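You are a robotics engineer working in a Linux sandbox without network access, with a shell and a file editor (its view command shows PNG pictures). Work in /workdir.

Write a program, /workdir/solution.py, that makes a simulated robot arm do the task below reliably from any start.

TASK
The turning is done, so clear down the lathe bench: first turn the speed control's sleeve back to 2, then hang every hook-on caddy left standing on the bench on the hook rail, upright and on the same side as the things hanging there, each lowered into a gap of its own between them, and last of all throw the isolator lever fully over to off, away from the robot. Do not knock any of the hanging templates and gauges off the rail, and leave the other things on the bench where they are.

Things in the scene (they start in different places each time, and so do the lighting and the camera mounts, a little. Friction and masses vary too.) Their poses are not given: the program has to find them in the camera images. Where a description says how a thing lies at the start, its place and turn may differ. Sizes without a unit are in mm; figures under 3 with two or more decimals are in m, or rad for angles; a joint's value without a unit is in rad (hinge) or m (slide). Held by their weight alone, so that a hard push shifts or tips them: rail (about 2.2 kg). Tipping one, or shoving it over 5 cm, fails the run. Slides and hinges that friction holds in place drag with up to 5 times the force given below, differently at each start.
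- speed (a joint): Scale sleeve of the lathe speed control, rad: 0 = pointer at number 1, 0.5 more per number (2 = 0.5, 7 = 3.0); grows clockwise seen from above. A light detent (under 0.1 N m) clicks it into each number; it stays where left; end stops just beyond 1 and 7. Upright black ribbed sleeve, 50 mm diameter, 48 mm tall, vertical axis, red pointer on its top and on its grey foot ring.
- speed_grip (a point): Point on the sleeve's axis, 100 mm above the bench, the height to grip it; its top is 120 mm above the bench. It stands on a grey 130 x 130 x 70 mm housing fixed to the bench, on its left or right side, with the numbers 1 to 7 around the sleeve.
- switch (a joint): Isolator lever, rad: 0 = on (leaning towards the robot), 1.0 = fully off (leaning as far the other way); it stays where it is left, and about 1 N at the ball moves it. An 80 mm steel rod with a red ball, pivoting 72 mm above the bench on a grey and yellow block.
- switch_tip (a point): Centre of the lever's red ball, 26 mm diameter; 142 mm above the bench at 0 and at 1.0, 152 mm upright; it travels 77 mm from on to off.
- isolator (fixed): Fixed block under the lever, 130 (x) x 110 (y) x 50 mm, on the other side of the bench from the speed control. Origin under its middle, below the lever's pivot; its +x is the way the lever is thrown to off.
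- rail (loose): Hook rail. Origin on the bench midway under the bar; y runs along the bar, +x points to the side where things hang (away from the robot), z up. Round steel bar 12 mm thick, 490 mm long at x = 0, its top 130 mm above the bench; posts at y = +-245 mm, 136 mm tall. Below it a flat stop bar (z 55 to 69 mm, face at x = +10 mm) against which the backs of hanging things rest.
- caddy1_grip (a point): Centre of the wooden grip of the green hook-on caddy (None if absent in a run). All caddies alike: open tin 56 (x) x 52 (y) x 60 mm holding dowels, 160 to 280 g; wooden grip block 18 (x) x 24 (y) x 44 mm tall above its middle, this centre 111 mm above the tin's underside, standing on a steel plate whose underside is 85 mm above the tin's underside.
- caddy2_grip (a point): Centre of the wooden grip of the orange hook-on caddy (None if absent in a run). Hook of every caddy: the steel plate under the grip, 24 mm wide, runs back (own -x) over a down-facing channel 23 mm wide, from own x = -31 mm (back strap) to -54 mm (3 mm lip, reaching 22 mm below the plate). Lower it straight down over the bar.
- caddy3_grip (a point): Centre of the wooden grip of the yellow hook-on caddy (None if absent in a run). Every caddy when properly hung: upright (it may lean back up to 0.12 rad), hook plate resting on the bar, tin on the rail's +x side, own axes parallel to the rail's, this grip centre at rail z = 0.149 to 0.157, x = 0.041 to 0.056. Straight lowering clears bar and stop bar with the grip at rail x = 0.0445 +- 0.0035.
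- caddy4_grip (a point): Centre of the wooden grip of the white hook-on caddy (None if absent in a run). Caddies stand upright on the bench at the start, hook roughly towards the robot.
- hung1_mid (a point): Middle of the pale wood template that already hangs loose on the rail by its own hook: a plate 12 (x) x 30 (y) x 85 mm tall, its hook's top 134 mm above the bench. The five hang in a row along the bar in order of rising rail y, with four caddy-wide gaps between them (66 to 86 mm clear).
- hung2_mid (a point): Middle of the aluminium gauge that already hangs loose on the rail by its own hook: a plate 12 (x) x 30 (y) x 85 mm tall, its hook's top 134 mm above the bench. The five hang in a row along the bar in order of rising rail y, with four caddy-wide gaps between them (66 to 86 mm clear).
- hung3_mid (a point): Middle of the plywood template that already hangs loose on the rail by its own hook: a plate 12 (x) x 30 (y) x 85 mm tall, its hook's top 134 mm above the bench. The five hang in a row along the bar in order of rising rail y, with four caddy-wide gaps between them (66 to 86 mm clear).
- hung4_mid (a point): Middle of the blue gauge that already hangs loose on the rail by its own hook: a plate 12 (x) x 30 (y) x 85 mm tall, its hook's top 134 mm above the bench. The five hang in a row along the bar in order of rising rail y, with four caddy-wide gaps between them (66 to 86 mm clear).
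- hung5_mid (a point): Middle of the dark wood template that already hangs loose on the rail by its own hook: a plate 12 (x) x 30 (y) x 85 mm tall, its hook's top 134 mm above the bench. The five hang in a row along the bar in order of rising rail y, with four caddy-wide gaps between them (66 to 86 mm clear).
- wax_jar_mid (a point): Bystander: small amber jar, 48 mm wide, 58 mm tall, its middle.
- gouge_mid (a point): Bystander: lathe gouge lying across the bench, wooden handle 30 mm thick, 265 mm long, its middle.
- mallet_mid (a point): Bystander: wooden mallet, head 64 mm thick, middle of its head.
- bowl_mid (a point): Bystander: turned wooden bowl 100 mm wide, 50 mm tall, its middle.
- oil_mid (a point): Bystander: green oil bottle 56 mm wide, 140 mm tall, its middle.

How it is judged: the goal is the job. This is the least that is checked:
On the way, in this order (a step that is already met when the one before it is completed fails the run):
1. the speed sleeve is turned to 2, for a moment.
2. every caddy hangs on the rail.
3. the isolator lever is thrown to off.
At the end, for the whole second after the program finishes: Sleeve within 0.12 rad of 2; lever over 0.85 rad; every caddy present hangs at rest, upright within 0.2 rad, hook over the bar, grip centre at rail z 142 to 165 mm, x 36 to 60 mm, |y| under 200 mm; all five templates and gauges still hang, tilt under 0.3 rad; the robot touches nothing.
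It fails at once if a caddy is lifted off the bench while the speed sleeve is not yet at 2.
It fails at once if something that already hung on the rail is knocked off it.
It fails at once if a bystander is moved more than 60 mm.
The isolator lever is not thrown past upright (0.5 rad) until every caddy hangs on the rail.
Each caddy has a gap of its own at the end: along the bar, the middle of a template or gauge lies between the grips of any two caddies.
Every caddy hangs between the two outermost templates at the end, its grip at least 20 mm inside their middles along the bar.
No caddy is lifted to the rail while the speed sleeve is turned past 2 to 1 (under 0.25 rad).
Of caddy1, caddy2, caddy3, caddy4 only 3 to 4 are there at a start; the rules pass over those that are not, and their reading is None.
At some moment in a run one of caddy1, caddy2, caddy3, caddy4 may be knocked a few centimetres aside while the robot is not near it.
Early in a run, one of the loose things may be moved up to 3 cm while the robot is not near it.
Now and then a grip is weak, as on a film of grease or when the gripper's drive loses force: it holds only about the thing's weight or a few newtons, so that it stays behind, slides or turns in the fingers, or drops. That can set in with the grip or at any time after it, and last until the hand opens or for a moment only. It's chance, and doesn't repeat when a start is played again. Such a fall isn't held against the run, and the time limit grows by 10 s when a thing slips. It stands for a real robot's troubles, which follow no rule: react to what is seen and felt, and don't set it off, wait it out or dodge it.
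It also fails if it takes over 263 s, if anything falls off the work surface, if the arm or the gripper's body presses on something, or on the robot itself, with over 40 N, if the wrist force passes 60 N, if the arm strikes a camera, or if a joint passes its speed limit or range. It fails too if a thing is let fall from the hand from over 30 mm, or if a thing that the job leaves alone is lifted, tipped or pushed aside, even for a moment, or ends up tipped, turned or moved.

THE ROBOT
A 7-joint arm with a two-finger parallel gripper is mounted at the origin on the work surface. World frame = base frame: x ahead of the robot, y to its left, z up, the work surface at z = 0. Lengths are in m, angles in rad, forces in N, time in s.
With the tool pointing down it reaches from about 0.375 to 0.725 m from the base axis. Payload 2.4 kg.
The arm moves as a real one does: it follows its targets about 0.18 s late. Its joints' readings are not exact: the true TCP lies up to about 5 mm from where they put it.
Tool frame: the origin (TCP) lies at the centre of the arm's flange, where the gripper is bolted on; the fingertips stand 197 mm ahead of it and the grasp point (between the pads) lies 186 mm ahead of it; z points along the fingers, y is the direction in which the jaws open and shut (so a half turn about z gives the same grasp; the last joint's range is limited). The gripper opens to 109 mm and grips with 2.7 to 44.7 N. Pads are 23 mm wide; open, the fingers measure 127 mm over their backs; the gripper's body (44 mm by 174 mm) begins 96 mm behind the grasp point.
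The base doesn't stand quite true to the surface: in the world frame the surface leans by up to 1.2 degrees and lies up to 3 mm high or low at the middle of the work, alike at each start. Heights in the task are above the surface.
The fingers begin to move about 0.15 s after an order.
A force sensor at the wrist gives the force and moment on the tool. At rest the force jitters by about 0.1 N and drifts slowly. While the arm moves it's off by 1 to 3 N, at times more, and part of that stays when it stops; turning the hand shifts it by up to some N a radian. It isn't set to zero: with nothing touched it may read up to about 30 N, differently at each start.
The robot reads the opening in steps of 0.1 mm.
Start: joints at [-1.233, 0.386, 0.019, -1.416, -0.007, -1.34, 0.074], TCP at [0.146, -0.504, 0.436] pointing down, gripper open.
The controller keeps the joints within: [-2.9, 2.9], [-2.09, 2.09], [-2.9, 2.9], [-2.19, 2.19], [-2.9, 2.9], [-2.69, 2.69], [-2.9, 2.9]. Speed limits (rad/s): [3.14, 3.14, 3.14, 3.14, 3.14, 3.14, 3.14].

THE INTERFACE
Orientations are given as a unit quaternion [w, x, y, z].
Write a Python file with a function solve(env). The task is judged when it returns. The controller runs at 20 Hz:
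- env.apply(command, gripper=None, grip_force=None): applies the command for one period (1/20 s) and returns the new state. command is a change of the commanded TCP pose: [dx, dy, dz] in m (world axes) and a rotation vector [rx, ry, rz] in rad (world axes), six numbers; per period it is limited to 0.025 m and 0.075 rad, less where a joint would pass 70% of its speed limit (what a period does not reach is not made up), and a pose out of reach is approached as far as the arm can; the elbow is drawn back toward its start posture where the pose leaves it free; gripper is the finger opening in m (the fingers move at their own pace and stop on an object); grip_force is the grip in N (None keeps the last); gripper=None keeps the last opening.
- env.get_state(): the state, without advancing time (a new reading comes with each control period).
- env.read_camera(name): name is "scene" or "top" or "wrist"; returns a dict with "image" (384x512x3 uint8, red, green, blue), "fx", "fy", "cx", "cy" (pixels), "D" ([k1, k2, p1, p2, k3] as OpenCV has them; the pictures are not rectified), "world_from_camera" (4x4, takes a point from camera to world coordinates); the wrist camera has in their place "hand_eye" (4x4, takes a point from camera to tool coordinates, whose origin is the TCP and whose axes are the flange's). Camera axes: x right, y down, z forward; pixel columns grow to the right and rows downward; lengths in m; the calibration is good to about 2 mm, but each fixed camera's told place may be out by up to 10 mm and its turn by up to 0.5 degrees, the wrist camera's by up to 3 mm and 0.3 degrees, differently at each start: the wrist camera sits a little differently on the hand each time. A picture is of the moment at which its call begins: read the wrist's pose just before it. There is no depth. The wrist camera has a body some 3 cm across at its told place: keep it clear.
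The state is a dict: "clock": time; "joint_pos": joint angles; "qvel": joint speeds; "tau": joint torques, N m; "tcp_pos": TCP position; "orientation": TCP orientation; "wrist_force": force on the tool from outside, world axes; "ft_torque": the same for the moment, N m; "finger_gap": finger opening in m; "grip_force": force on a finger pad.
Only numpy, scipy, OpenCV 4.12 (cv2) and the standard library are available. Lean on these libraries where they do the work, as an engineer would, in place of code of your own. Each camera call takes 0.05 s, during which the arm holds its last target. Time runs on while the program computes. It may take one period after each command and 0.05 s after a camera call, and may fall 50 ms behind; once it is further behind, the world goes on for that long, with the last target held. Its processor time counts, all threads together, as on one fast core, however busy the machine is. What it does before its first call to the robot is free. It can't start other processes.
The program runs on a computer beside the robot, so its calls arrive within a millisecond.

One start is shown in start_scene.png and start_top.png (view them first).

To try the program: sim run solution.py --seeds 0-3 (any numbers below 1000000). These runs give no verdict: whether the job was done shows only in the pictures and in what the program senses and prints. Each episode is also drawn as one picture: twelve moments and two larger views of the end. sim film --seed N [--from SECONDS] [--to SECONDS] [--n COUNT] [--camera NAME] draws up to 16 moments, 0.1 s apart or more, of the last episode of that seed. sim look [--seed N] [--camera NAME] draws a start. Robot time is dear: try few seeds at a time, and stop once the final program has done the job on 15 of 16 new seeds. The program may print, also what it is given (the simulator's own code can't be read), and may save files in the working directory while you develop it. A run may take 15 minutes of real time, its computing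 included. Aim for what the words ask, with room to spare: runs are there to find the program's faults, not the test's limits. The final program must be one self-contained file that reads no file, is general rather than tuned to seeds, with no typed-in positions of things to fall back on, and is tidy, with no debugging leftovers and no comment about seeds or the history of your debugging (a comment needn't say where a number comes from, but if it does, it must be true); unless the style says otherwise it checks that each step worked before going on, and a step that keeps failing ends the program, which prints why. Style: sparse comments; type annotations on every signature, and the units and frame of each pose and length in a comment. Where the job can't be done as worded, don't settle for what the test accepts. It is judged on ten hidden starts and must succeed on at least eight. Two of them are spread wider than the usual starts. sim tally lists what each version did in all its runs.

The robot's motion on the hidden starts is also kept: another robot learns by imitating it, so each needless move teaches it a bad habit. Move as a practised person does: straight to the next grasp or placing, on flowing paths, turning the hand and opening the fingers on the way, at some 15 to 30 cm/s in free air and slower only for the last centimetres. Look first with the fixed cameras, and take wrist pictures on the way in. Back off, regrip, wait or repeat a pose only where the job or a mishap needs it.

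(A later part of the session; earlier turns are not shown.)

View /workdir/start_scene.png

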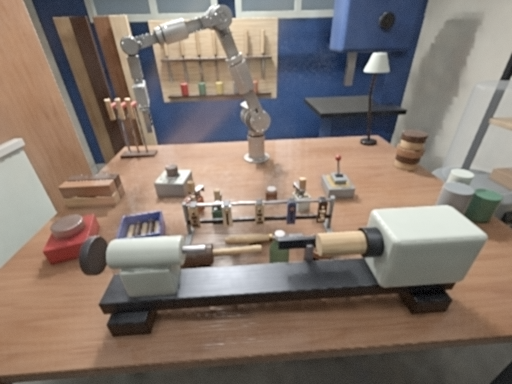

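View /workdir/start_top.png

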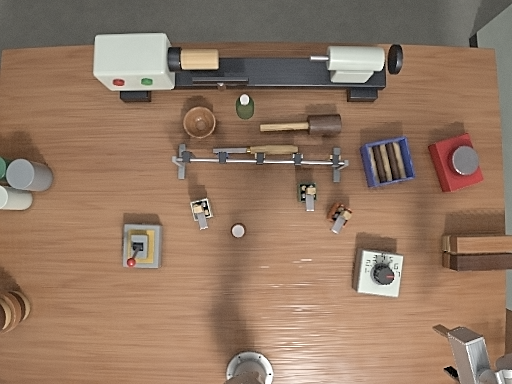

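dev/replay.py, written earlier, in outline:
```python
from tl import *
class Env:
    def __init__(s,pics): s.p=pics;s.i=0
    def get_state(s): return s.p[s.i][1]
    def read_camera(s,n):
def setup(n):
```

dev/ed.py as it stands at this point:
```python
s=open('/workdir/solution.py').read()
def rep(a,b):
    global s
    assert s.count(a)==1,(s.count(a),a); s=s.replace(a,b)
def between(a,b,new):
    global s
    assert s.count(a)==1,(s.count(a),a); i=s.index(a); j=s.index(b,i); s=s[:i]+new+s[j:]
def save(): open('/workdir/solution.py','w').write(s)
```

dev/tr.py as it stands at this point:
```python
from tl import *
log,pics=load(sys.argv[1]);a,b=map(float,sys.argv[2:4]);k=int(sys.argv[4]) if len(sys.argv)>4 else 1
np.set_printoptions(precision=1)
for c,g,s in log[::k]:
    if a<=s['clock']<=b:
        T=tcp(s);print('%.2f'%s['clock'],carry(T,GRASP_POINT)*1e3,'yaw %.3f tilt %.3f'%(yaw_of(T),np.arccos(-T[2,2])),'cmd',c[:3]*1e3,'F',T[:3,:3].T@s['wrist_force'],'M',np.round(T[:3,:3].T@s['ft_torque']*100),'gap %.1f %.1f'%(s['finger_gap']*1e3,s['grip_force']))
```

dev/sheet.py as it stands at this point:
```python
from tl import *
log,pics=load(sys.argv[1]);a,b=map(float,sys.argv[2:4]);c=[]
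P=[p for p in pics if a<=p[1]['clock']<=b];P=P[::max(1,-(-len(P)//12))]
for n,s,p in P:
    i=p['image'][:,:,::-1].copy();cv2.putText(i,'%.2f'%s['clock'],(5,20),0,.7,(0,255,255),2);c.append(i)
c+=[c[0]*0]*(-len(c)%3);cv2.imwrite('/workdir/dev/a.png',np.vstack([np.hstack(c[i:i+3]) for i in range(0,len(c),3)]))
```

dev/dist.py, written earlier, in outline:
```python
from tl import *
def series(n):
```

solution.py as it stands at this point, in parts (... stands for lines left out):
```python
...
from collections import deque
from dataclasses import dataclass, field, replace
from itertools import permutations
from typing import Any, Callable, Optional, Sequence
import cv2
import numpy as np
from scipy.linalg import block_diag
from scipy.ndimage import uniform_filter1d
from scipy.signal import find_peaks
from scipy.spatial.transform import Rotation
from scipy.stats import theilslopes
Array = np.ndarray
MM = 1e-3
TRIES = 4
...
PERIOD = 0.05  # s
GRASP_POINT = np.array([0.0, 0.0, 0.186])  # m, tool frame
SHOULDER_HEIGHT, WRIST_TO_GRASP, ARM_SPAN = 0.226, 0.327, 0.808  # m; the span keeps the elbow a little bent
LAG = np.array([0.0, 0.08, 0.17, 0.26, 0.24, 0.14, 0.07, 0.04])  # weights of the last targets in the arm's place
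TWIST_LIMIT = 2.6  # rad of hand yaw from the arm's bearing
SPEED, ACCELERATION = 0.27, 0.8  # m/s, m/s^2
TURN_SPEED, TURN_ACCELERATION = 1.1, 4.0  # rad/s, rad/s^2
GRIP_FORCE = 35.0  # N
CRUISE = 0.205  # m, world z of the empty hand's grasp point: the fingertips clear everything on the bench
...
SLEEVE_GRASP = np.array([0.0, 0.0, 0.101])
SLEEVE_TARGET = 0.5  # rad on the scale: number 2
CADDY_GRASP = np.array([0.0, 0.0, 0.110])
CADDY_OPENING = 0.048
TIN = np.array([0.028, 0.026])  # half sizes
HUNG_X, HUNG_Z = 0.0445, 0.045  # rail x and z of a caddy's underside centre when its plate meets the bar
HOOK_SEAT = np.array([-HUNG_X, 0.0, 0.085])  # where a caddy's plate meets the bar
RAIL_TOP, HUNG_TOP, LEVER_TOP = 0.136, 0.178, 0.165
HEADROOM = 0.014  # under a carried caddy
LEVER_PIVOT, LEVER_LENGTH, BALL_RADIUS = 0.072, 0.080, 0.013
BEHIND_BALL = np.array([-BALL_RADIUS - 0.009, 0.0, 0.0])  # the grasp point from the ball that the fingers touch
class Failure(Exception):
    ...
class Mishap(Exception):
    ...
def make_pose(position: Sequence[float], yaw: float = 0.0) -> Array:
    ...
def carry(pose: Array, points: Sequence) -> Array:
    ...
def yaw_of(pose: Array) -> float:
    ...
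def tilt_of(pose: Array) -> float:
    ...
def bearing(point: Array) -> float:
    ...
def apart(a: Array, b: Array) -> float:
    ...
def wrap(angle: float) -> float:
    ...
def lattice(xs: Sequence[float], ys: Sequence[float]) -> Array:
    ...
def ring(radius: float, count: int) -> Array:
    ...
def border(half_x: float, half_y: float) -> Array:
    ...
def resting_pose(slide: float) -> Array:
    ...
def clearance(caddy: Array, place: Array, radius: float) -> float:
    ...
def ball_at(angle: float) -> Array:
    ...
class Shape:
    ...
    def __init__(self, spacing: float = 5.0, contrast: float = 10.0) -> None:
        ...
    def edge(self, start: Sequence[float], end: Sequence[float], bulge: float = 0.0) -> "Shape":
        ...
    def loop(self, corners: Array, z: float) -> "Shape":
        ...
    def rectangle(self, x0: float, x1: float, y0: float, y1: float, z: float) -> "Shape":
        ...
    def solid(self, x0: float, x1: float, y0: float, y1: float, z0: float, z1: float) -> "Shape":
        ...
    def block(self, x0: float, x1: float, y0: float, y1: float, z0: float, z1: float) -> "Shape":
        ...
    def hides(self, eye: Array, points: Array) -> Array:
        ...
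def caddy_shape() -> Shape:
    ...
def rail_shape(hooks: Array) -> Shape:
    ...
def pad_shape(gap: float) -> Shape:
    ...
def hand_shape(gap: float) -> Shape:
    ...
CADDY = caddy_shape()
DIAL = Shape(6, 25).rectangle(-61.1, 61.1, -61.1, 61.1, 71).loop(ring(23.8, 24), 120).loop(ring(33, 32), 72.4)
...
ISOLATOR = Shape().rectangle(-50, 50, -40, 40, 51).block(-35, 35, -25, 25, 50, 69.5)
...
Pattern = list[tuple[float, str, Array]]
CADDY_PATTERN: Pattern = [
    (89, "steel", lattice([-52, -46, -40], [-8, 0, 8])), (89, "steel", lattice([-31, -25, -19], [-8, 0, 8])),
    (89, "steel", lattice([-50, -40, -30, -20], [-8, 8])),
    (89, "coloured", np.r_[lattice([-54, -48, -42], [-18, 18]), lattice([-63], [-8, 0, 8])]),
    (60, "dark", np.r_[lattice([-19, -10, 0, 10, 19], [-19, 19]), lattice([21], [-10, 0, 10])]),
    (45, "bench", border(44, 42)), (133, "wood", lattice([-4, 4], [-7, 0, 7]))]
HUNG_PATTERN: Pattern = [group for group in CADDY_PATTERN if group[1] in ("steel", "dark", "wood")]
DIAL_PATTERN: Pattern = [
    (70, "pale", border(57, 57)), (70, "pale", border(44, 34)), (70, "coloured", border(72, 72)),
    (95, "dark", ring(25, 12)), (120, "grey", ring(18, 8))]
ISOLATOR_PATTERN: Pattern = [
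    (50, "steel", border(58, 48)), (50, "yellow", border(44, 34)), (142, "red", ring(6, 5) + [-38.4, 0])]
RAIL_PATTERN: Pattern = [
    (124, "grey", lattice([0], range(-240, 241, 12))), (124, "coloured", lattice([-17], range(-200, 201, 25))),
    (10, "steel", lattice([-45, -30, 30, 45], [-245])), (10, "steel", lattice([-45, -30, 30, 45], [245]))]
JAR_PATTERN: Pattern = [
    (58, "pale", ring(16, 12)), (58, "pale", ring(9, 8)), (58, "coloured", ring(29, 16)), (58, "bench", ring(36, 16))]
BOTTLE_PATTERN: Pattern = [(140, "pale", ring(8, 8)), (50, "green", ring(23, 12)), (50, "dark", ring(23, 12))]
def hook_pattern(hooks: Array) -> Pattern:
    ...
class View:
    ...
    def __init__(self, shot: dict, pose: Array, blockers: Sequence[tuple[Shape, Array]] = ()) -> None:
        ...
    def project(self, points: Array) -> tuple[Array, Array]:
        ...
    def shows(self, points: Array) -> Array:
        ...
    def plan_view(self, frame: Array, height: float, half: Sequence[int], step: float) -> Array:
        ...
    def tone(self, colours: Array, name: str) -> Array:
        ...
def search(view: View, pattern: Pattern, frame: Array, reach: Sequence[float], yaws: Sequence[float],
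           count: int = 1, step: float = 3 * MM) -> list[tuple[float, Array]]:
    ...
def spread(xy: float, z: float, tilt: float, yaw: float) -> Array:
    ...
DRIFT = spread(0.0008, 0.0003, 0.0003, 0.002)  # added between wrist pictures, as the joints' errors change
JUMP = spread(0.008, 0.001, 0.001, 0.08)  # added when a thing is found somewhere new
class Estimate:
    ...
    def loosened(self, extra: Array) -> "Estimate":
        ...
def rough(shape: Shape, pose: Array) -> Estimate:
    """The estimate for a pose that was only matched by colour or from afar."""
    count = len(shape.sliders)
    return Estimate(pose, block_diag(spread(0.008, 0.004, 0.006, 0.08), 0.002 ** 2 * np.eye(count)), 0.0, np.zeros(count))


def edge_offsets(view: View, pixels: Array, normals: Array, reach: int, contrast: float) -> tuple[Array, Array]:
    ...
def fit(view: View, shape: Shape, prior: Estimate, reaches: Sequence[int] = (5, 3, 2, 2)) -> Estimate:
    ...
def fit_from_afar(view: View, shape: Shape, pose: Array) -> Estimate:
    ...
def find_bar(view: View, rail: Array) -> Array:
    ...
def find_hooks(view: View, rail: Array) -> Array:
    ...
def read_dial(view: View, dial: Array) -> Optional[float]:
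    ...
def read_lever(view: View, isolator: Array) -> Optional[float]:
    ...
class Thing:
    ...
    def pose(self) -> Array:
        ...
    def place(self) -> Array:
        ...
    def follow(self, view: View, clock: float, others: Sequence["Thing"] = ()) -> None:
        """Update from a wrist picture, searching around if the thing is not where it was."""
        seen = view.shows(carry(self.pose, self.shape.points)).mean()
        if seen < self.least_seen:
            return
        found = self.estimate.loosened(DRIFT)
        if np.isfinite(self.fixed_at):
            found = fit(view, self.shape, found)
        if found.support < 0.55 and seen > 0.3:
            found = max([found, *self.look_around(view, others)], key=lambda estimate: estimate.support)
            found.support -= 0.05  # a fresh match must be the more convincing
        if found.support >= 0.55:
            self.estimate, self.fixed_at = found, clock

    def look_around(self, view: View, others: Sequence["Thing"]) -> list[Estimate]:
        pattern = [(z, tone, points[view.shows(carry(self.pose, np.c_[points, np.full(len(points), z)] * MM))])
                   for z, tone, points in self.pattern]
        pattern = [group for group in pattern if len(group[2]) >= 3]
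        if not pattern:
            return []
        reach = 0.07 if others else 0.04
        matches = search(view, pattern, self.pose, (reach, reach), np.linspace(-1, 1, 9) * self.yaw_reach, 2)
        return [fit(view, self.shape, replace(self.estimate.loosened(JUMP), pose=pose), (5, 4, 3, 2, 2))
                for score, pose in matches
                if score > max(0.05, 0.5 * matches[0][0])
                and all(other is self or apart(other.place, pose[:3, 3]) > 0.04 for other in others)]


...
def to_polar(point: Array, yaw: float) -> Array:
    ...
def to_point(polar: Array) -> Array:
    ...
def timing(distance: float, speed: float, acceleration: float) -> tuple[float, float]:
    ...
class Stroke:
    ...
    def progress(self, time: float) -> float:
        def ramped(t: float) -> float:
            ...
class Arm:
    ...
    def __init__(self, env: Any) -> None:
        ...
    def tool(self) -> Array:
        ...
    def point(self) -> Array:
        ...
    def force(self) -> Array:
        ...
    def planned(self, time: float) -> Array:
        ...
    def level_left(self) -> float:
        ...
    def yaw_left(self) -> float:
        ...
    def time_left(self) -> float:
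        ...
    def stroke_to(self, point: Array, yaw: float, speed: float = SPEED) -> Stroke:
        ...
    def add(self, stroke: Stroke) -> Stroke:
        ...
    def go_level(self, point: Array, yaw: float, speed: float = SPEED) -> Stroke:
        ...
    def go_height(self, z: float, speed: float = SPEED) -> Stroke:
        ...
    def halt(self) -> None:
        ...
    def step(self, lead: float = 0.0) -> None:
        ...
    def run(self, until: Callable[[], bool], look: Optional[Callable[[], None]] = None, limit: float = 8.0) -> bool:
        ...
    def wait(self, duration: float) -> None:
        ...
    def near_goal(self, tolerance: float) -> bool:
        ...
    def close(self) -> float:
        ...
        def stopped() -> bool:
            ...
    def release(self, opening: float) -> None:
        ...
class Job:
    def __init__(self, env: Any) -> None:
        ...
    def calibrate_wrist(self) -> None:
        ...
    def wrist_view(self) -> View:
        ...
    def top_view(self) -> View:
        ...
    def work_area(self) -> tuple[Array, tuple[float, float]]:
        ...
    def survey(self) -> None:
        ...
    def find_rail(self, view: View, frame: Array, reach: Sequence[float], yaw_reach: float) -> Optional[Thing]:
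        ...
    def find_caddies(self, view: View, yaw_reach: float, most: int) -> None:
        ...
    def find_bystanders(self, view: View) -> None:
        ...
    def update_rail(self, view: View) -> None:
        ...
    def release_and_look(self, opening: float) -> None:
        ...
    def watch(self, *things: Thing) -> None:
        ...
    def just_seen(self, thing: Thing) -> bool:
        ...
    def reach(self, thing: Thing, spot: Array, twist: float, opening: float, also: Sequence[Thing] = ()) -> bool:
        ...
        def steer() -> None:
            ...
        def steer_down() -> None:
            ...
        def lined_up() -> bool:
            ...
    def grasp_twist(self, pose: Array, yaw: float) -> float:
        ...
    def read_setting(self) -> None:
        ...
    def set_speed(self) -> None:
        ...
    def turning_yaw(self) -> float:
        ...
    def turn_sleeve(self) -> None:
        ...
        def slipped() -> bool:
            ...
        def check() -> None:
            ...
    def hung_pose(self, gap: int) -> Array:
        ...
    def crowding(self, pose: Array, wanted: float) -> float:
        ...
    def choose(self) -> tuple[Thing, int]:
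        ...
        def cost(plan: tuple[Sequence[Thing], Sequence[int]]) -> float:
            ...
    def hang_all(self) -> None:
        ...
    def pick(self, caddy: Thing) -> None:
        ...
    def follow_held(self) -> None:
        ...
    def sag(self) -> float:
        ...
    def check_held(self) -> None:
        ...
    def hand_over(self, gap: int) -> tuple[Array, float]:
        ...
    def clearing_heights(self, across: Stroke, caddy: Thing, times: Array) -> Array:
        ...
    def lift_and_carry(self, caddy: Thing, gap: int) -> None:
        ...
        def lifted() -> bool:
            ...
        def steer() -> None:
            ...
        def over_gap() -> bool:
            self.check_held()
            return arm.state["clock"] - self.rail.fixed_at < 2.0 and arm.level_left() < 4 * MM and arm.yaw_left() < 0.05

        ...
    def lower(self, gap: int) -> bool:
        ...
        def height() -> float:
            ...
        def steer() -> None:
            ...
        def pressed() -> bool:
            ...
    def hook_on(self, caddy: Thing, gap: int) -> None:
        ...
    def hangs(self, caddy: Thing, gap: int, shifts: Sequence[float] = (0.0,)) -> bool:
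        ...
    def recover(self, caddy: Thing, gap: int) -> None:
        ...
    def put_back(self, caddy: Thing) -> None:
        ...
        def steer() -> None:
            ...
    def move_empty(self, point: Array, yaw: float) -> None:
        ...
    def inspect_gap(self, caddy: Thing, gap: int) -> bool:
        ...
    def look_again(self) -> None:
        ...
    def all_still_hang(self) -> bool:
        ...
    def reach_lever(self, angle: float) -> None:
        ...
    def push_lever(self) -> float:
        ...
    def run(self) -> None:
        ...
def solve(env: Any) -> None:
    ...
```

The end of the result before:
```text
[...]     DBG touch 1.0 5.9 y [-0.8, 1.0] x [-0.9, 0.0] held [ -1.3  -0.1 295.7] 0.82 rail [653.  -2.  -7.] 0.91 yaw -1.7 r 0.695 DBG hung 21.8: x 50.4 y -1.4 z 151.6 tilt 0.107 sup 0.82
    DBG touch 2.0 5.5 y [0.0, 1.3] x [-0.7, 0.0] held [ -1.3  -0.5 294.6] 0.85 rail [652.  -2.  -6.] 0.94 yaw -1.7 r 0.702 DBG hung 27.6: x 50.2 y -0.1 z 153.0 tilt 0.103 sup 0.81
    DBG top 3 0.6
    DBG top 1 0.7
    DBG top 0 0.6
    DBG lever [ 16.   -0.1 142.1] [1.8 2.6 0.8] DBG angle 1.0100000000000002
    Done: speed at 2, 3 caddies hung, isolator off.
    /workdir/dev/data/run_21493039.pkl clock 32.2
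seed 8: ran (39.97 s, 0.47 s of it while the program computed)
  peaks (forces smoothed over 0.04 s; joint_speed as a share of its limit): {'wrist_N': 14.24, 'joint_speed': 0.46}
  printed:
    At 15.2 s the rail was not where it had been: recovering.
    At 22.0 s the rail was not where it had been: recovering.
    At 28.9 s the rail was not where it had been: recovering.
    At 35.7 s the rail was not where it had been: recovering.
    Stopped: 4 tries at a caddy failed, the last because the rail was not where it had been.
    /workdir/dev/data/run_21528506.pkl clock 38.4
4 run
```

```bash
cd /workdir/dev; cat > t14.py <<'E'
from replay import *
c=[]
for n in sys.argv[1:]:
    log,pics,e,j,tops=setup(n);print(n,j.rail.place,j.hooks,yaw_of(j.rail.pose));k=0
    for s,v in rail_views(pics,e,j,tops[1]):
        r=j.rail;seen=v.shows(carry(r.pose,r.shape.points)).mean()
        if s['clock']>pics[tops[1]][1]['clock']+5.5:break
        F=r.look_around(v,[]) if seen>.12 else [];f=fit(v,r.shape,r.estimate.loosened(DRIFT));r.follow(v,s['clock'])
        print('%.2f seen %.2f direct %.2f'%(s['clock'],seen,f.support),(f.pose[:3,3]*1e3).round(1),[(round(f.support,2),(f.pose[:3,3]*1e3).round(1)) for f in F],r.fixed_at==s['clock'])
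        vv=v
    im=cv2.resize(vv.image[:340,130:330,::-1],None,fx=3,fy=3,interpolation=cv2.INTER_CUBIC);draw(im,vv,r.shape,r.pose,3,off=(130,0));c.append(im)
cv2.imwrite('a.png',np.hstack(c))
E
python3 t14.py 6080 8506
```

View /workdir/dev/a.png

```text
6080 [ 0.6384  0.0934 -0.0005] [-0.205 -0.104  0.005  0.108  0.217] 0.08590603165463748
4.60 seen 0.00 direct 0.00 [638.4  93.4  -0.5] [] False
5.05 seen 0.00 direct 0.00 [638.4  93.4  -0.5] [] False
5.30 seen 0.00 direct 0.00 [638.4  93.4  -0.5] [] False
5.55 seen 0.00 direct 0.00 [638.4  93.4  -0.5] [] False
5.80 seen 0.00 direct 0.00 [638.4  93.4  -0.5] [] False
6.05 seen 0.00 direct 0.00 [638.4  93.4  -0.5] [] False
6.30 seen 0.00 direct 0.00 [638.4  93.4  -0.5] [] False
6.45 seen 0.16 direct 0.44 [643.4  91.8  -1. ] [(0.24, array([628.8,  85.2,   0.1])), (0.0, array([622.9, 134.2,  -0.5]))] False
6.70 seen 0.11 direct 0.60 [638.8  93.   -1.9] [] False
6.95 seen 0.03 direct 0.00 [638.4  93.4  -0.5] [] False
7.80 seen 0.00 direct 0.00 [638.4  93.4  -0.5] [] False
8.05 seen 0.00 direct 0.00 [638.4  93.4  -0.5] [] False
8.25 seen 0.01 direct 0.00 [638.4  93.4  -0.5] [] False
8.50 seen 0.09 direct 0.20 [637.4  95.   -1.9] [] False
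8.75 seen 0.20 direct 0.80 [645.1  91.5   0.5] [(0.08, array([658.1, 136.8,  -0.7])), (0.83, array([632.3,  87.4,   2. ]))] False
9.00 seen 0.06 direct 0.00 [638.4  93.4  -0.5] [] False
9.25 seen 0.05 direct 0.00 [638.4  93.4  -0.5] [] False
9.50 seen 0.30 direct 0.87 [638.7  94.4  -1.4] [(0.89, array([638.7,  94.5,  -1.5]))] False
9.75 seen 0.30 direct 0.86 [638.6  94.8   0.1] [(0.86, array([638.5,  94.8,   0. ]))] True
8506 [ 0.588  -0.0288 -0.0069] [-0.208 -0.105  0.003  0.102  0.211] 0.019519092386003307
8.80 seen 0.00 direct 0.00 [588.  -28.8  -6.9] [] False
9.20 seen 0.00 direct 0.00 [588.  -28.8  -6.9] [] False
9.45 seen 0.00 direct 0.00 [588.  -28.8  -6.9] [] False
9.70 seen 0.00 direct 0.00 [588.  -28.8  -6.9] [] False
9.95 seen 0.01 direct 0.00 [588.  -28.8  -6.9] [] False
10.10 seen 0.04 direct 0.00 [588.  -28.8  -6.9] [] False
10.35 seen 0.04 direct 0.00 [588.  -28.8  -6.9] [] False
10.60 seen 0.00 direct 0.00 [588.  -28.8  -6.9] [] False
11.45 seen 0.00 direct 0.00 [588.  -28.8  -6.9] [] False
11.70 seen 0.00 direct 0.00 [588.  -28.8  -6.9] [] False
11.95 seen 0.00 direct 0.00 [588.  -28.8  -6.9] [] False
12.15 seen 0.04 direct 0.00 [588.  -28.8  -6.9] [] False
12.40 seen 0.15 direct 0.84 [588.  -29.1  -6.4] [(0.37, array([575.3, -25.6,  -6.2]))] False
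12.65 seen 0.21 direct 0.90 [587.  -29.1  -6.8] [(0.0, array([558.3, -44.4,  -6.9])), (0.27, array([595. ,  -9.1,  -6.5]))] False
12.90 seen 0.10 direct 0.24 [591.4 -25.5  -6.9] [] False
13.15 seen 0.18 direct 0.87 [587.6 -28.8  -7.8] [(0.97, array([587.4, -28.8,  -7.4])), (0.0, array([627.8, -70. ,  -6.9]))] False
13.40 seen 0.19 direct 0.90 [588.  -28.6  -7.7] [(0.93, array([589.2, -28.3,  -7.6])), (0.0, array([612.9, -70.3,  -6.9]))] False
13.65 seen 0.20 direct 0.87 [587.6 -28.5  -8. ] [(0.93, array([587.6, -28.6,  -8.3])), (0.4, array([612.1, -73.5,  -7. ]))] False
13.90 seen 0.20 direct 0.87 [587.7 -28.5  -7.9] [(0.9, array([587.4, -28.7,  -8.1])), (0.4, array([612.6, -75.6,  -7.2]))] False
```

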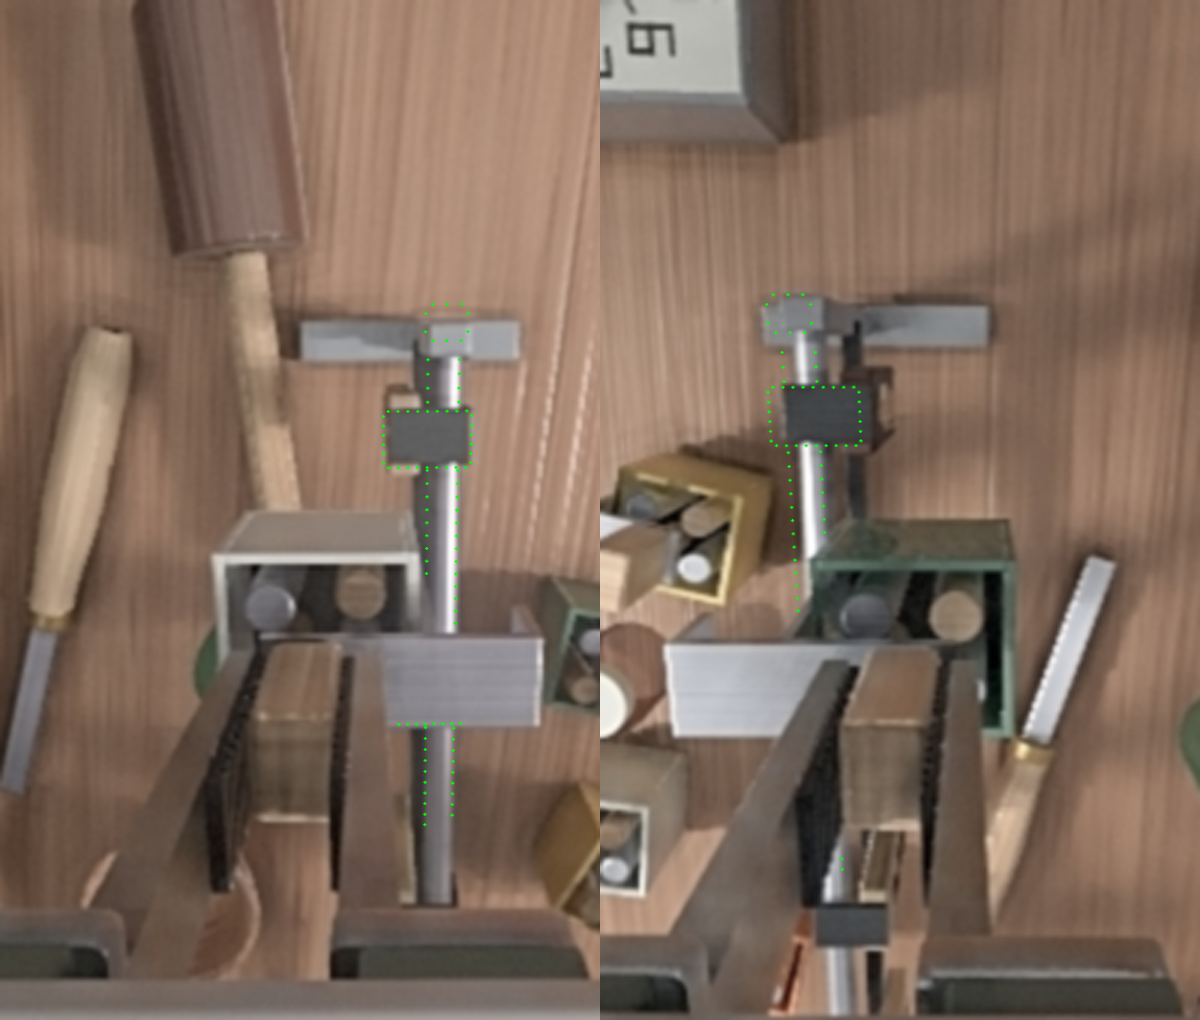

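```bash
cd /workdir/dev; python3 - <<'E'
from ed import *
between("        seen = view.shows(carry(self.pose, self.shape.points)).mean()","    def look_around",'''        if view.shows(carry(self.pose, self.shape.points)).mean() < self.least_seen:
            return
        found = fit(view, self.shape, self.estimate.loosened(DRIFT))
        if found.support < 0.68 or not np.isfinite(self.fixed_at):
            for match in self.look_around(view, others):
                if match.support > found.support + 0.05:
                    found = match
        if found.support >= 0.58:
            self.estimate, self.fixed_at = found, clock

''')
rep('''    return Estimate(pose, block_diag(spread(0.008, 0.004, 0.006, 0.08), 0.002 ** 2 * np.eye(count)), 0.0, np.zeros(count))''','''    slides = 0.002 ** 2 * np.eye(count) + 0.004 ** 2  # each on its own, and all together
    return Estimate(pose, block_diag(spread(0.008, 0.004, 0.006, shape.yaw_doubt), slides), 0.0, np.zeros(count))''')
rep("shape.yaw_doubt","0.02 if count else 0.08")
rep("self.rail.fixed_at < 2.0","self.rail.fixed_at < 1.0")
save()
E
python3 t14.py 6080 8506 | grep -v "seen 0.0"; python3 tr.py 3039 12.4 14.7; python3 sheet.py 3039 13.2 15.2
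```

View /workdir/dev/a.png

```text
6080 [ 0.6384  0.0934 -0.0005] [-0.205 -0.104  0.005  0.108  0.217] 0.08590603165463748
6.45 seen 0.16 direct 0.48 [637.1  96.6  -1.5] [(0.24, array([628.7,  83.8,  -0.3])), (0.0, array([622.9, 134.2,  -0.5]))] False
6.70 seen 0.11 direct 0.44 [637.4  96.9  -1.6] [] False
8.75 seen 0.20 direct 0.83 [636.7  96.3   0.8] [(0.0, array([657.3, 141.1,  -0.4])), (0.77, array([633.9,  85.3,   1.5]))] True
9.50 seen 0.30 direct 0.87 [638.1 100.   -5.1] [(0.84, array([638.3,  99.5,  -0.8]))] True
9.75 seen 0.30 direct 0.72 [637.9 100.3  -5.1] [(0.5, array([638.1,  95.4,  -5.1])), (0.16, array([628.1, 140.9,  -4.9]))] True
8506 [ 0.588  -0.0288 -0.0069] [-0.208 -0.105  0.003  0.102  0.211] 0.019519092386003307
12.40 seen 0.15 direct 0.84 [589.6 -29.2  -6. ] [(0.33, array([574.5, -24.5,  -6.4]))] True
12.65 seen 0.21 direct 0.90 [588.1 -29.3  -6.6] [(0.0, array([571.7, -35.4,  -6. ]))] True
13.15 seen 0.18 direct 0.83 [588.2 -29.   -7.8] [(0.93, array([587.7, -28.5,  -7.1])), (0.0, array([603.3, -71.2,  -6.6]))] True
13.40 seen 0.18 direct 0.87 [587.9 -28.8  -7.7] [(0.87, array([586. , -28.6,  -7.9])), (0.0, array([612.1, -71. ,  -7.7]))] True
13.65 seen 0.19 direct 0.87 [587.8 -28.7  -7.8] [(0.87, array([588.4, -28.7,  -7.9])), (0.32, array([599.1, -74.5,  -7.6]))] True
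13.90 seen 0.20 direct 0.87 [587.8 -28.7  -7.9] [(0.93, array([587.4, -28.7,  -7.9])), (0.16, array([611.1, -69.4,  -7.8]))] True
12.42 [620.7 140.3 254.9] yaw -1.539 tilt 0.005 cmd [19.9  3.6 -0. ] F [12.  -3.8  1.2] M [10. 28.  7.] gap 17.9 35.0
12.52 [649.5 145.2 254.7] yaw -1.575 tilt 0.002 cmd [17.9  3.3  0.1] F [11.8 -5.4  2. ] M [49. 17.  6.] gap 17.9 35.0
12.57 [660.2 146.3 254.8] yaw -1.591 tilt 0.006 cmd [8.9 1.6 0.1] F [13.  -3.9  1. ] M [12. 36.  7.] gap 17.9 35.0
12.62 [670.7 148.3 255.1] yaw -1.606 tilt 0.009 cmd [5.8 1.1 0. ] F [12.  -4.4  1.4] M [ 4. 29.  6.] gap 17.9 35.0
12.67 [682.8 151.  254.9] yaw -1.619 tilt 0.003 cmd [ 3.   0.5 -1.5] F [10.2 -5.7  1.5] M [39. 20.  5.] gap 17.9 35.0
12.77 [697.1 153.5 253.1] yaw -1.639 tilt 0.003 cmd [ 1.3  0.3 -7.5] F [11.1 -5.1  0.6] M [23. 25.  6.] gap 17.9 35.0
12.82 [701.1 153.9 251.6] yaw -1.645 tilt 0.003 cmd [ 0.4  0.1 -7. ] F [11.5 -5.2 -0.4] M [16. 28.  5.] gap 17.9 35.0
12.87 [703.6 154.1 248.8] yaw -1.649 tilt 0.003 cmd [ 0.2  0.1 -7. ] F [10.7 -4.7 -0.1] M [24. 24.  5.] gap 17.9 35.0
12.92 [704.8 154.2 244.9] yaw -1.651 tilt 0.004 cmd [  0.1   0.  -10.5] F [11.  -3.8 -0.3] M [10. 27.  6.] gap 17.9 35.0
13.02 [707.1 154.8 233.7] yaw -1.653 tilt 0.003 cmd [  0.1   0.1 -10.3] F [11.3 -5.5  0.7] M [13. 28.  5.] gap 17.9 35.0
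13.07 [708.  155.3 227.4] yaw -1.653 tilt 0.003 cmd [ 0.1  0.1 -6.9] F [12.3 -4.5 -0.7] M [13. 27.  5.] gap 17.9 35.0
13.12 [708.5 155.7 219.7] yaw -1.653 tilt 0.004 cmd [ 0.1  0.  -7. ] F [11.8 -4.  -0.1] M [13. 28.  5.] gap 17.9 35.0
13.17 [708.9 156.  212. ] yaw -1.652 tilt 0.004 cmd [  0.1   0.  -10.5] F [11.3 -4.4  0.1] M [15. 26.  6.] gap 17.9 35.0
13.27 [708.9 156.1 196.4] yaw -1.652 tilt 0.007 cmd [  0.1   0.  -10.5] F [11.8 -5.   1.9] M [11. 28.  5.] gap 17.9 35.0
13.32 [708.8 156.1 190. ] yaw -1.652 tilt 0.007 cmd [ 0.1  0.  -7. ] F [12.7 -5.4  1.2] M [11. 29.  5.] gap 17.9 35.0
13.37 [708.7 156.  183.3] yaw -1.652 tilt 0.008 cmd [ 0.1  0.  -6.4] F [12.9 -4.9  0.2] M [13. 29.  5.] gap 17.9 35.0
13.42 [708.6 156.1 176.7] yaw -1.652 tilt 0.008 cmd [ 0.1  0.  -4.2] F [12.1 -4.4  1. ] M [13. 28.  5.] gap 17.9 35.0
13.47 [708.6 156.1 170.7] yaw -1.652 tilt 0.007 cmd [ 0.   0.  -2.1] F [12.1 -5.   1.4] M [12. 28.  5.] gap 17.9 35.0
13.52 [708.6 156.1 165.7] yaw -1.652 tilt 0.006 cmd [ 0.   0.  -1.1] F [12.1 -4.1  1.2] M [13. 28.  6.] gap 17.9 35.0
13.57 [708.5 156.1 161.8] yaw -1.652 tilt 0.006 cmd [ 0.   0.  -1.1] F [12.  -4.7  1.1] M [13. 27.  6.] gap 17.9 35.0
13.62 [708.5 155.9 159. ] yaw -1.653 tilt 0.005 cmd [ 0.   0.  -1.1] F [11.5 -4.6  1.2] M [12. 27.  5.] gap 17.9 35.0
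13.67 [708.5 155.6 156.8] yaw -1.654 tilt 0.005 cmd [ 0.   0.  -1.1] F [12.  -4.5  1. ] M [11. 26.  6.] gap 17.9 35.0
13.72 [708.6 155.  155.2] yaw -1.654 tilt 0.005 cmd [ 0.   0.  -1.1] F [12.  -4.3  1.2] M [12. 29.  6.] gap 17.9 35.0
13.77 [708.6 154.8 153.7] yaw -1.654 tilt 0.005 cmd [ 0.   0.  -1.1] F [12.1 -4.8  0.5] M [12. 29.  6.] gap 17.9 35.0
13.82 [708.4 154.8 152.4] yaw -1.654 tilt 0.005 cmd [ 0.   0.  -1.1] F [11.9 -4.8  0.2] M [12. 28.  5.] gap 17.9 35.0
13.87 [708.3 154.8 151.2] yaw -1.654 tilt 0.006 cmd [ 0.   0.  -1.1] F [11.7 -4.6  0.9] M [12. 28.  7.] gap 17.9 35.0
13.92 [708.2 154.9 150.1] yaw -1.654 tilt 0.006 cmd [ 0.   0.  -1.1] F [11.9 -4.6  0.8] M [10. 29.  7.] gap 17.9 35.0
13.97 [708.3 155.  149. ] yaw -1.654 tilt 0.005 cmd [ 0.   0.  -1.1] F [11.7 -4.9  1. ] M [12. 28.  5.] gap 17.9 35.0
14.02 [708.4 155.  148.2] yaw -1.654 tilt 0.005 cmd [ 0.   0.  -1.1] F [11.7 -4.7 -4.2] M [-13.  24.   7.] gap 17.9 35.0
14.07 [708.4 155.  148.1] yaw -1.654 tilt 0.004 cmd [0.  0.  4.6] F [11.5 -3.6 -8.7] M [-51.  26.   6.] gap 17.9 35.0
14.17 [708.6 155.2 148.2] yaw -1.650 tilt 0.004 cmd [0. 0. 0.] F [12.1 -3.5 -5.7] M [-38.  28.   6.] gap 17.9 35.0
14.22 [710.1 155.5 147.9] yaw -1.651 tilt 0.001 cmd [0. 0. 0.] F [11.7 -4.  -0.7] M [17. 30.  6.] gap 21.0 0.2
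14.27 [709.4 155.2 148.1] yaw -1.655 tilt 0.002 cmd [0. 0. 0.] F [11.8 -4.1 -1.3] M [14. 30.  8.] gap 26.9 0.2
14.32 [709.  155.2 147.9] yaw -1.654 tilt 0.003 cmd [0.  0.  0.3] F [11.7 -4.2 -0.6] M [14. 29.  6.] gap 33.8 0.2
14.37 [709.3 155.3 148. ] yaw -1.654 tilt 0.002 cmd [0. 0. 2.] F [11.5 -4.9 -0.7] M [14. 28.  6.] gap 41.0 0.0
14.42 [708.1 155.1 147.9] yaw -1.654 tilt 0.006 cmd [0.  0.  4.8] F [11.5 -4.8 -0.9] M [12. 28.  7.] gap 45.5 0.0
14.47 [706.9 154.8 148.5] yaw -1.654 tilt 0.010 cmd [0.  0.  7.8] F [11.8 -4.5 -0.2] M [12. 28.  5.] gap 47.1 0.0
14.52 [706.8 154.9 151. ] yaw -1.654 tilt 0.010 cmd [ 0.  0. 10.] F [11.6 -4.3  0.2] M [12. 28.  5.] gap 47.8 0.0
14.57 [707.2 155.  155.9] yaw -1.653 tilt 0.010 cmd [ 0.   0.  10.5] F [11.1 -5.   0.3] M [12. 27.  6.] gap 47.9 0.0
14.67 [708.1 155.1 170.5] yaw -1.653 tilt 0.007 cmd [ 0.   0.  16.2] F [11.4 -4.4 -1. ] M [12. 28.  6.] gap 48.0 0.0
```

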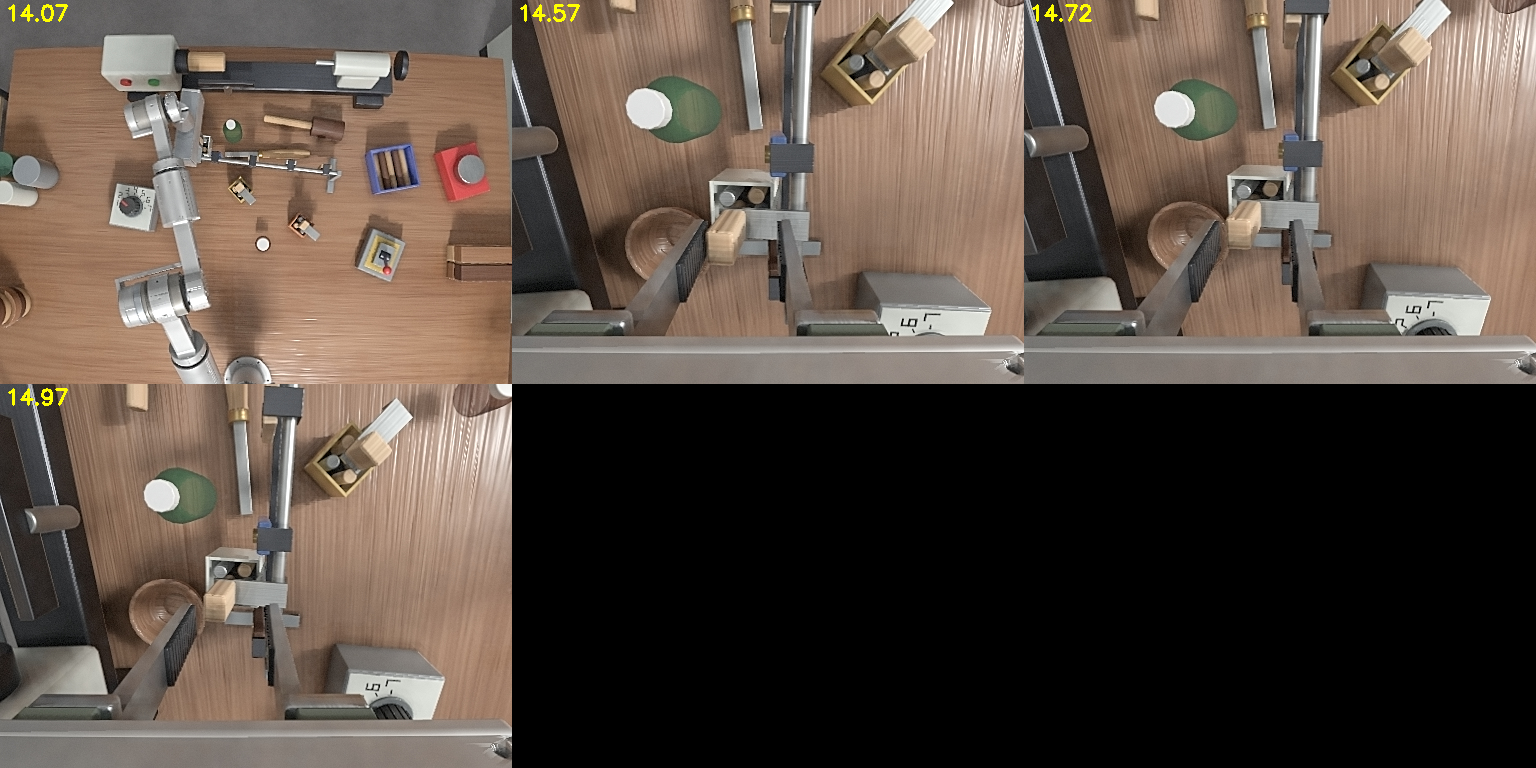

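```bash
cd /workdir/dev; python3 - <<'E'
from dist import *
log,k,full,M,d=series('3039');np.set_printoptions(precision=3)
for i in np.where((k*.05>12.2)&(k*.05<17))[0][::2]: print(round(k[i]*.05,2),(d[i]*1e3).round(1),log[i][2]['joint_pos'][[1,2,3]],log[i][2]['qvel'][3].round(2),'r %.3f z %.3f'%(np.hypot(*full[k[i]][:2]),full[k[i]][2]))
E
```

```text
12.25 [1.4 2.9 0.9] [ 0.555 -0.035 -1.138] 0.94 r 0.644 z 0.253
12.35 [-1.1  1.4  1.6] [ 0.614 -0.021 -1.032] 1.18 r 0.671 z 0.253
12.5 [1.8 1.3 1.5] [ 0.722  0.009 -0.834] 1.24 r 0.709 z 0.253
12.6 [-2.2 -0.3  1.8] [ 0.79   0.028 -0.7  ] 1.42 r 0.724 z 0.253
12.75 [-4.1 -0.4  0.1] [ 0.878  0.059 -0.527] 0.71 r 0.729 z 0.244
12.85 [-5.6 -1.2 -1. ] [ 0.902  0.068 -0.49 ] 0.06 r 0.729 z 0.230
13.0 [-4.8 -1.1 -0. ] [ 0.907  0.069 -0.522] -0.36 r 0.729 z 0.210
13.1 [-3.8 -0.3 -0.7] [ 0.907  0.068 -0.562] -0.44 r 0.730 z 0.196
13.25 [-3.6 -0.  -2.9] [ 0.907  0.064 -0.628] -0.39 r 0.730 z 0.175
13.35 [-4.  -0.2 -2.4] [ 0.907  0.062 -0.666] -0.38 r 0.730 z 0.161
13.45 [-4.2 -0.1 -1.7] [ 0.907  0.06  -0.702] -0.31 r 0.730 z 0.155
13.55 [-4.4 -0.2  0.4] [ 0.907  0.06  -0.726] -0.19 r 0.730 z 0.153
13.65 [-4.4 -0.7  1.4] [ 0.907  0.06  -0.741] -0.11 r 0.730 z 0.151
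13.75 [-4.4 -1.5  1.3] [ 0.907  0.062 -0.749] -0.07 r 0.730 z 0.148
13.85 [-4.7 -1.5  1. ] [ 0.907  0.065 -0.756] -0.06 r 0.730 z 0.146
13.95 [-4.6 -1.3  1. ] [ 0.907  0.068 -0.762] -0.06 r 0.730 z 0.144
14.05 [-4.5 -1.3  2.3] [ 0.906  0.07  -0.766] -0.03 r 0.730 z 0.148
14.2 [-2.9 -0.8  2.1] [ 0.906  0.074 -0.767] -0.0 r 0.730 z 0.148
14.3 [-3.9 -1.1  0.7] [ 0.906  0.077 -0.767] 0.0 r 0.730 z 0.148
14.4 [-4.9 -1.2  0.1] [ 0.905  0.08  -0.767] 0.0 r 0.730 z 0.155
14.5 [-6.1 -1.4  0.3] [ 0.904  0.084 -0.76 ] 0.17 r 0.730 z 0.172
14.65 [-4.9 -1.2  2.8] [ 0.899  0.094 -0.716] 0.32 r 0.730 z 0.199
14.8 [-4.3 -1.1  1.9] [ 0.895  0.105 -0.659] 0.28 r 0.725 z 0.204
14.9 [-4.2 -0.2 -0.2] [ 0.886  0.109 -0.655] -0.21 r 0.712 z 0.204
15.05 [-6.  -0.   1.3] [ 0.834  0.111 -0.746] -0.74 r 0.685 z 0.204
15.15 [-3.8 -1.4  2.1] [ 0.789  0.113 -0.832] -0.93 r 0.667 z 0.204
15.3 [-4.7 -3.6  3.2] [ 0.714  0.122 -0.973] -0.82 r 0.640 z 0.204
15.4 [-2.8 -2.   3. ] [ 0.669  0.13  -1.056] -0.84 r 0.622 z 0.204
15.55 [-4.3 -3.3  3.4] [ 0.601  0.145 -1.178] -0.68 r 0.596 z 0.204
15.7 [-3.8 -2.8  3.4] [ 0.546  0.157 -1.276] -0.51 r 0.586 z 0.196
15.8 [-2.  -3.5  2.6] [ 0.527  0.157 -1.319] -0.38 r 0.586 z 0.179
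15.95 [-2.1 -1.8  2.8] [ 0.527  0.156 -1.371] -0.28 r 0.586 z 0.154
16.05 [-2.3  0.2  4.5] [ 0.535  0.152 -1.399] -0.28 r 0.586 z 0.137
16.2 [-2.6  0.   4.3] [ 0.558  0.142 -1.439] -0.23 r 0.586 z 0.112
16.3 [-2.4 -1.4  5.2] [ 0.572  0.136 -1.461] -0.21 r 0.586 z 0.104
16.4 [-2.7 -3.2  5.6] [ 0.586  0.13  -1.477] -0.12 r 0.586 z 0.103
16.5 [-3.1 -2.4  5.3] [ 0.594  0.125 -1.485] -0.05 r 0.586 z 0.103
16.6 [-3.3 -2.   4.1] [ 0.598  0.121 -1.488] -0.01 r 0.586 z 0.103
16.7 [-3.5 -1.7  2.9] [ 0.6    0.117 -1.489] -0.0 r 0.586 z 0.103
16.8 [-3.7 -1.5  2.1] [ 0.602  0.113 -1.489] -0.0 r 0.586 z 0.103
16.9 [-3.2 -1.1  1.9] [ 0.602  0.11  -1.488] 0.0 r 0.586 z 0.103
```

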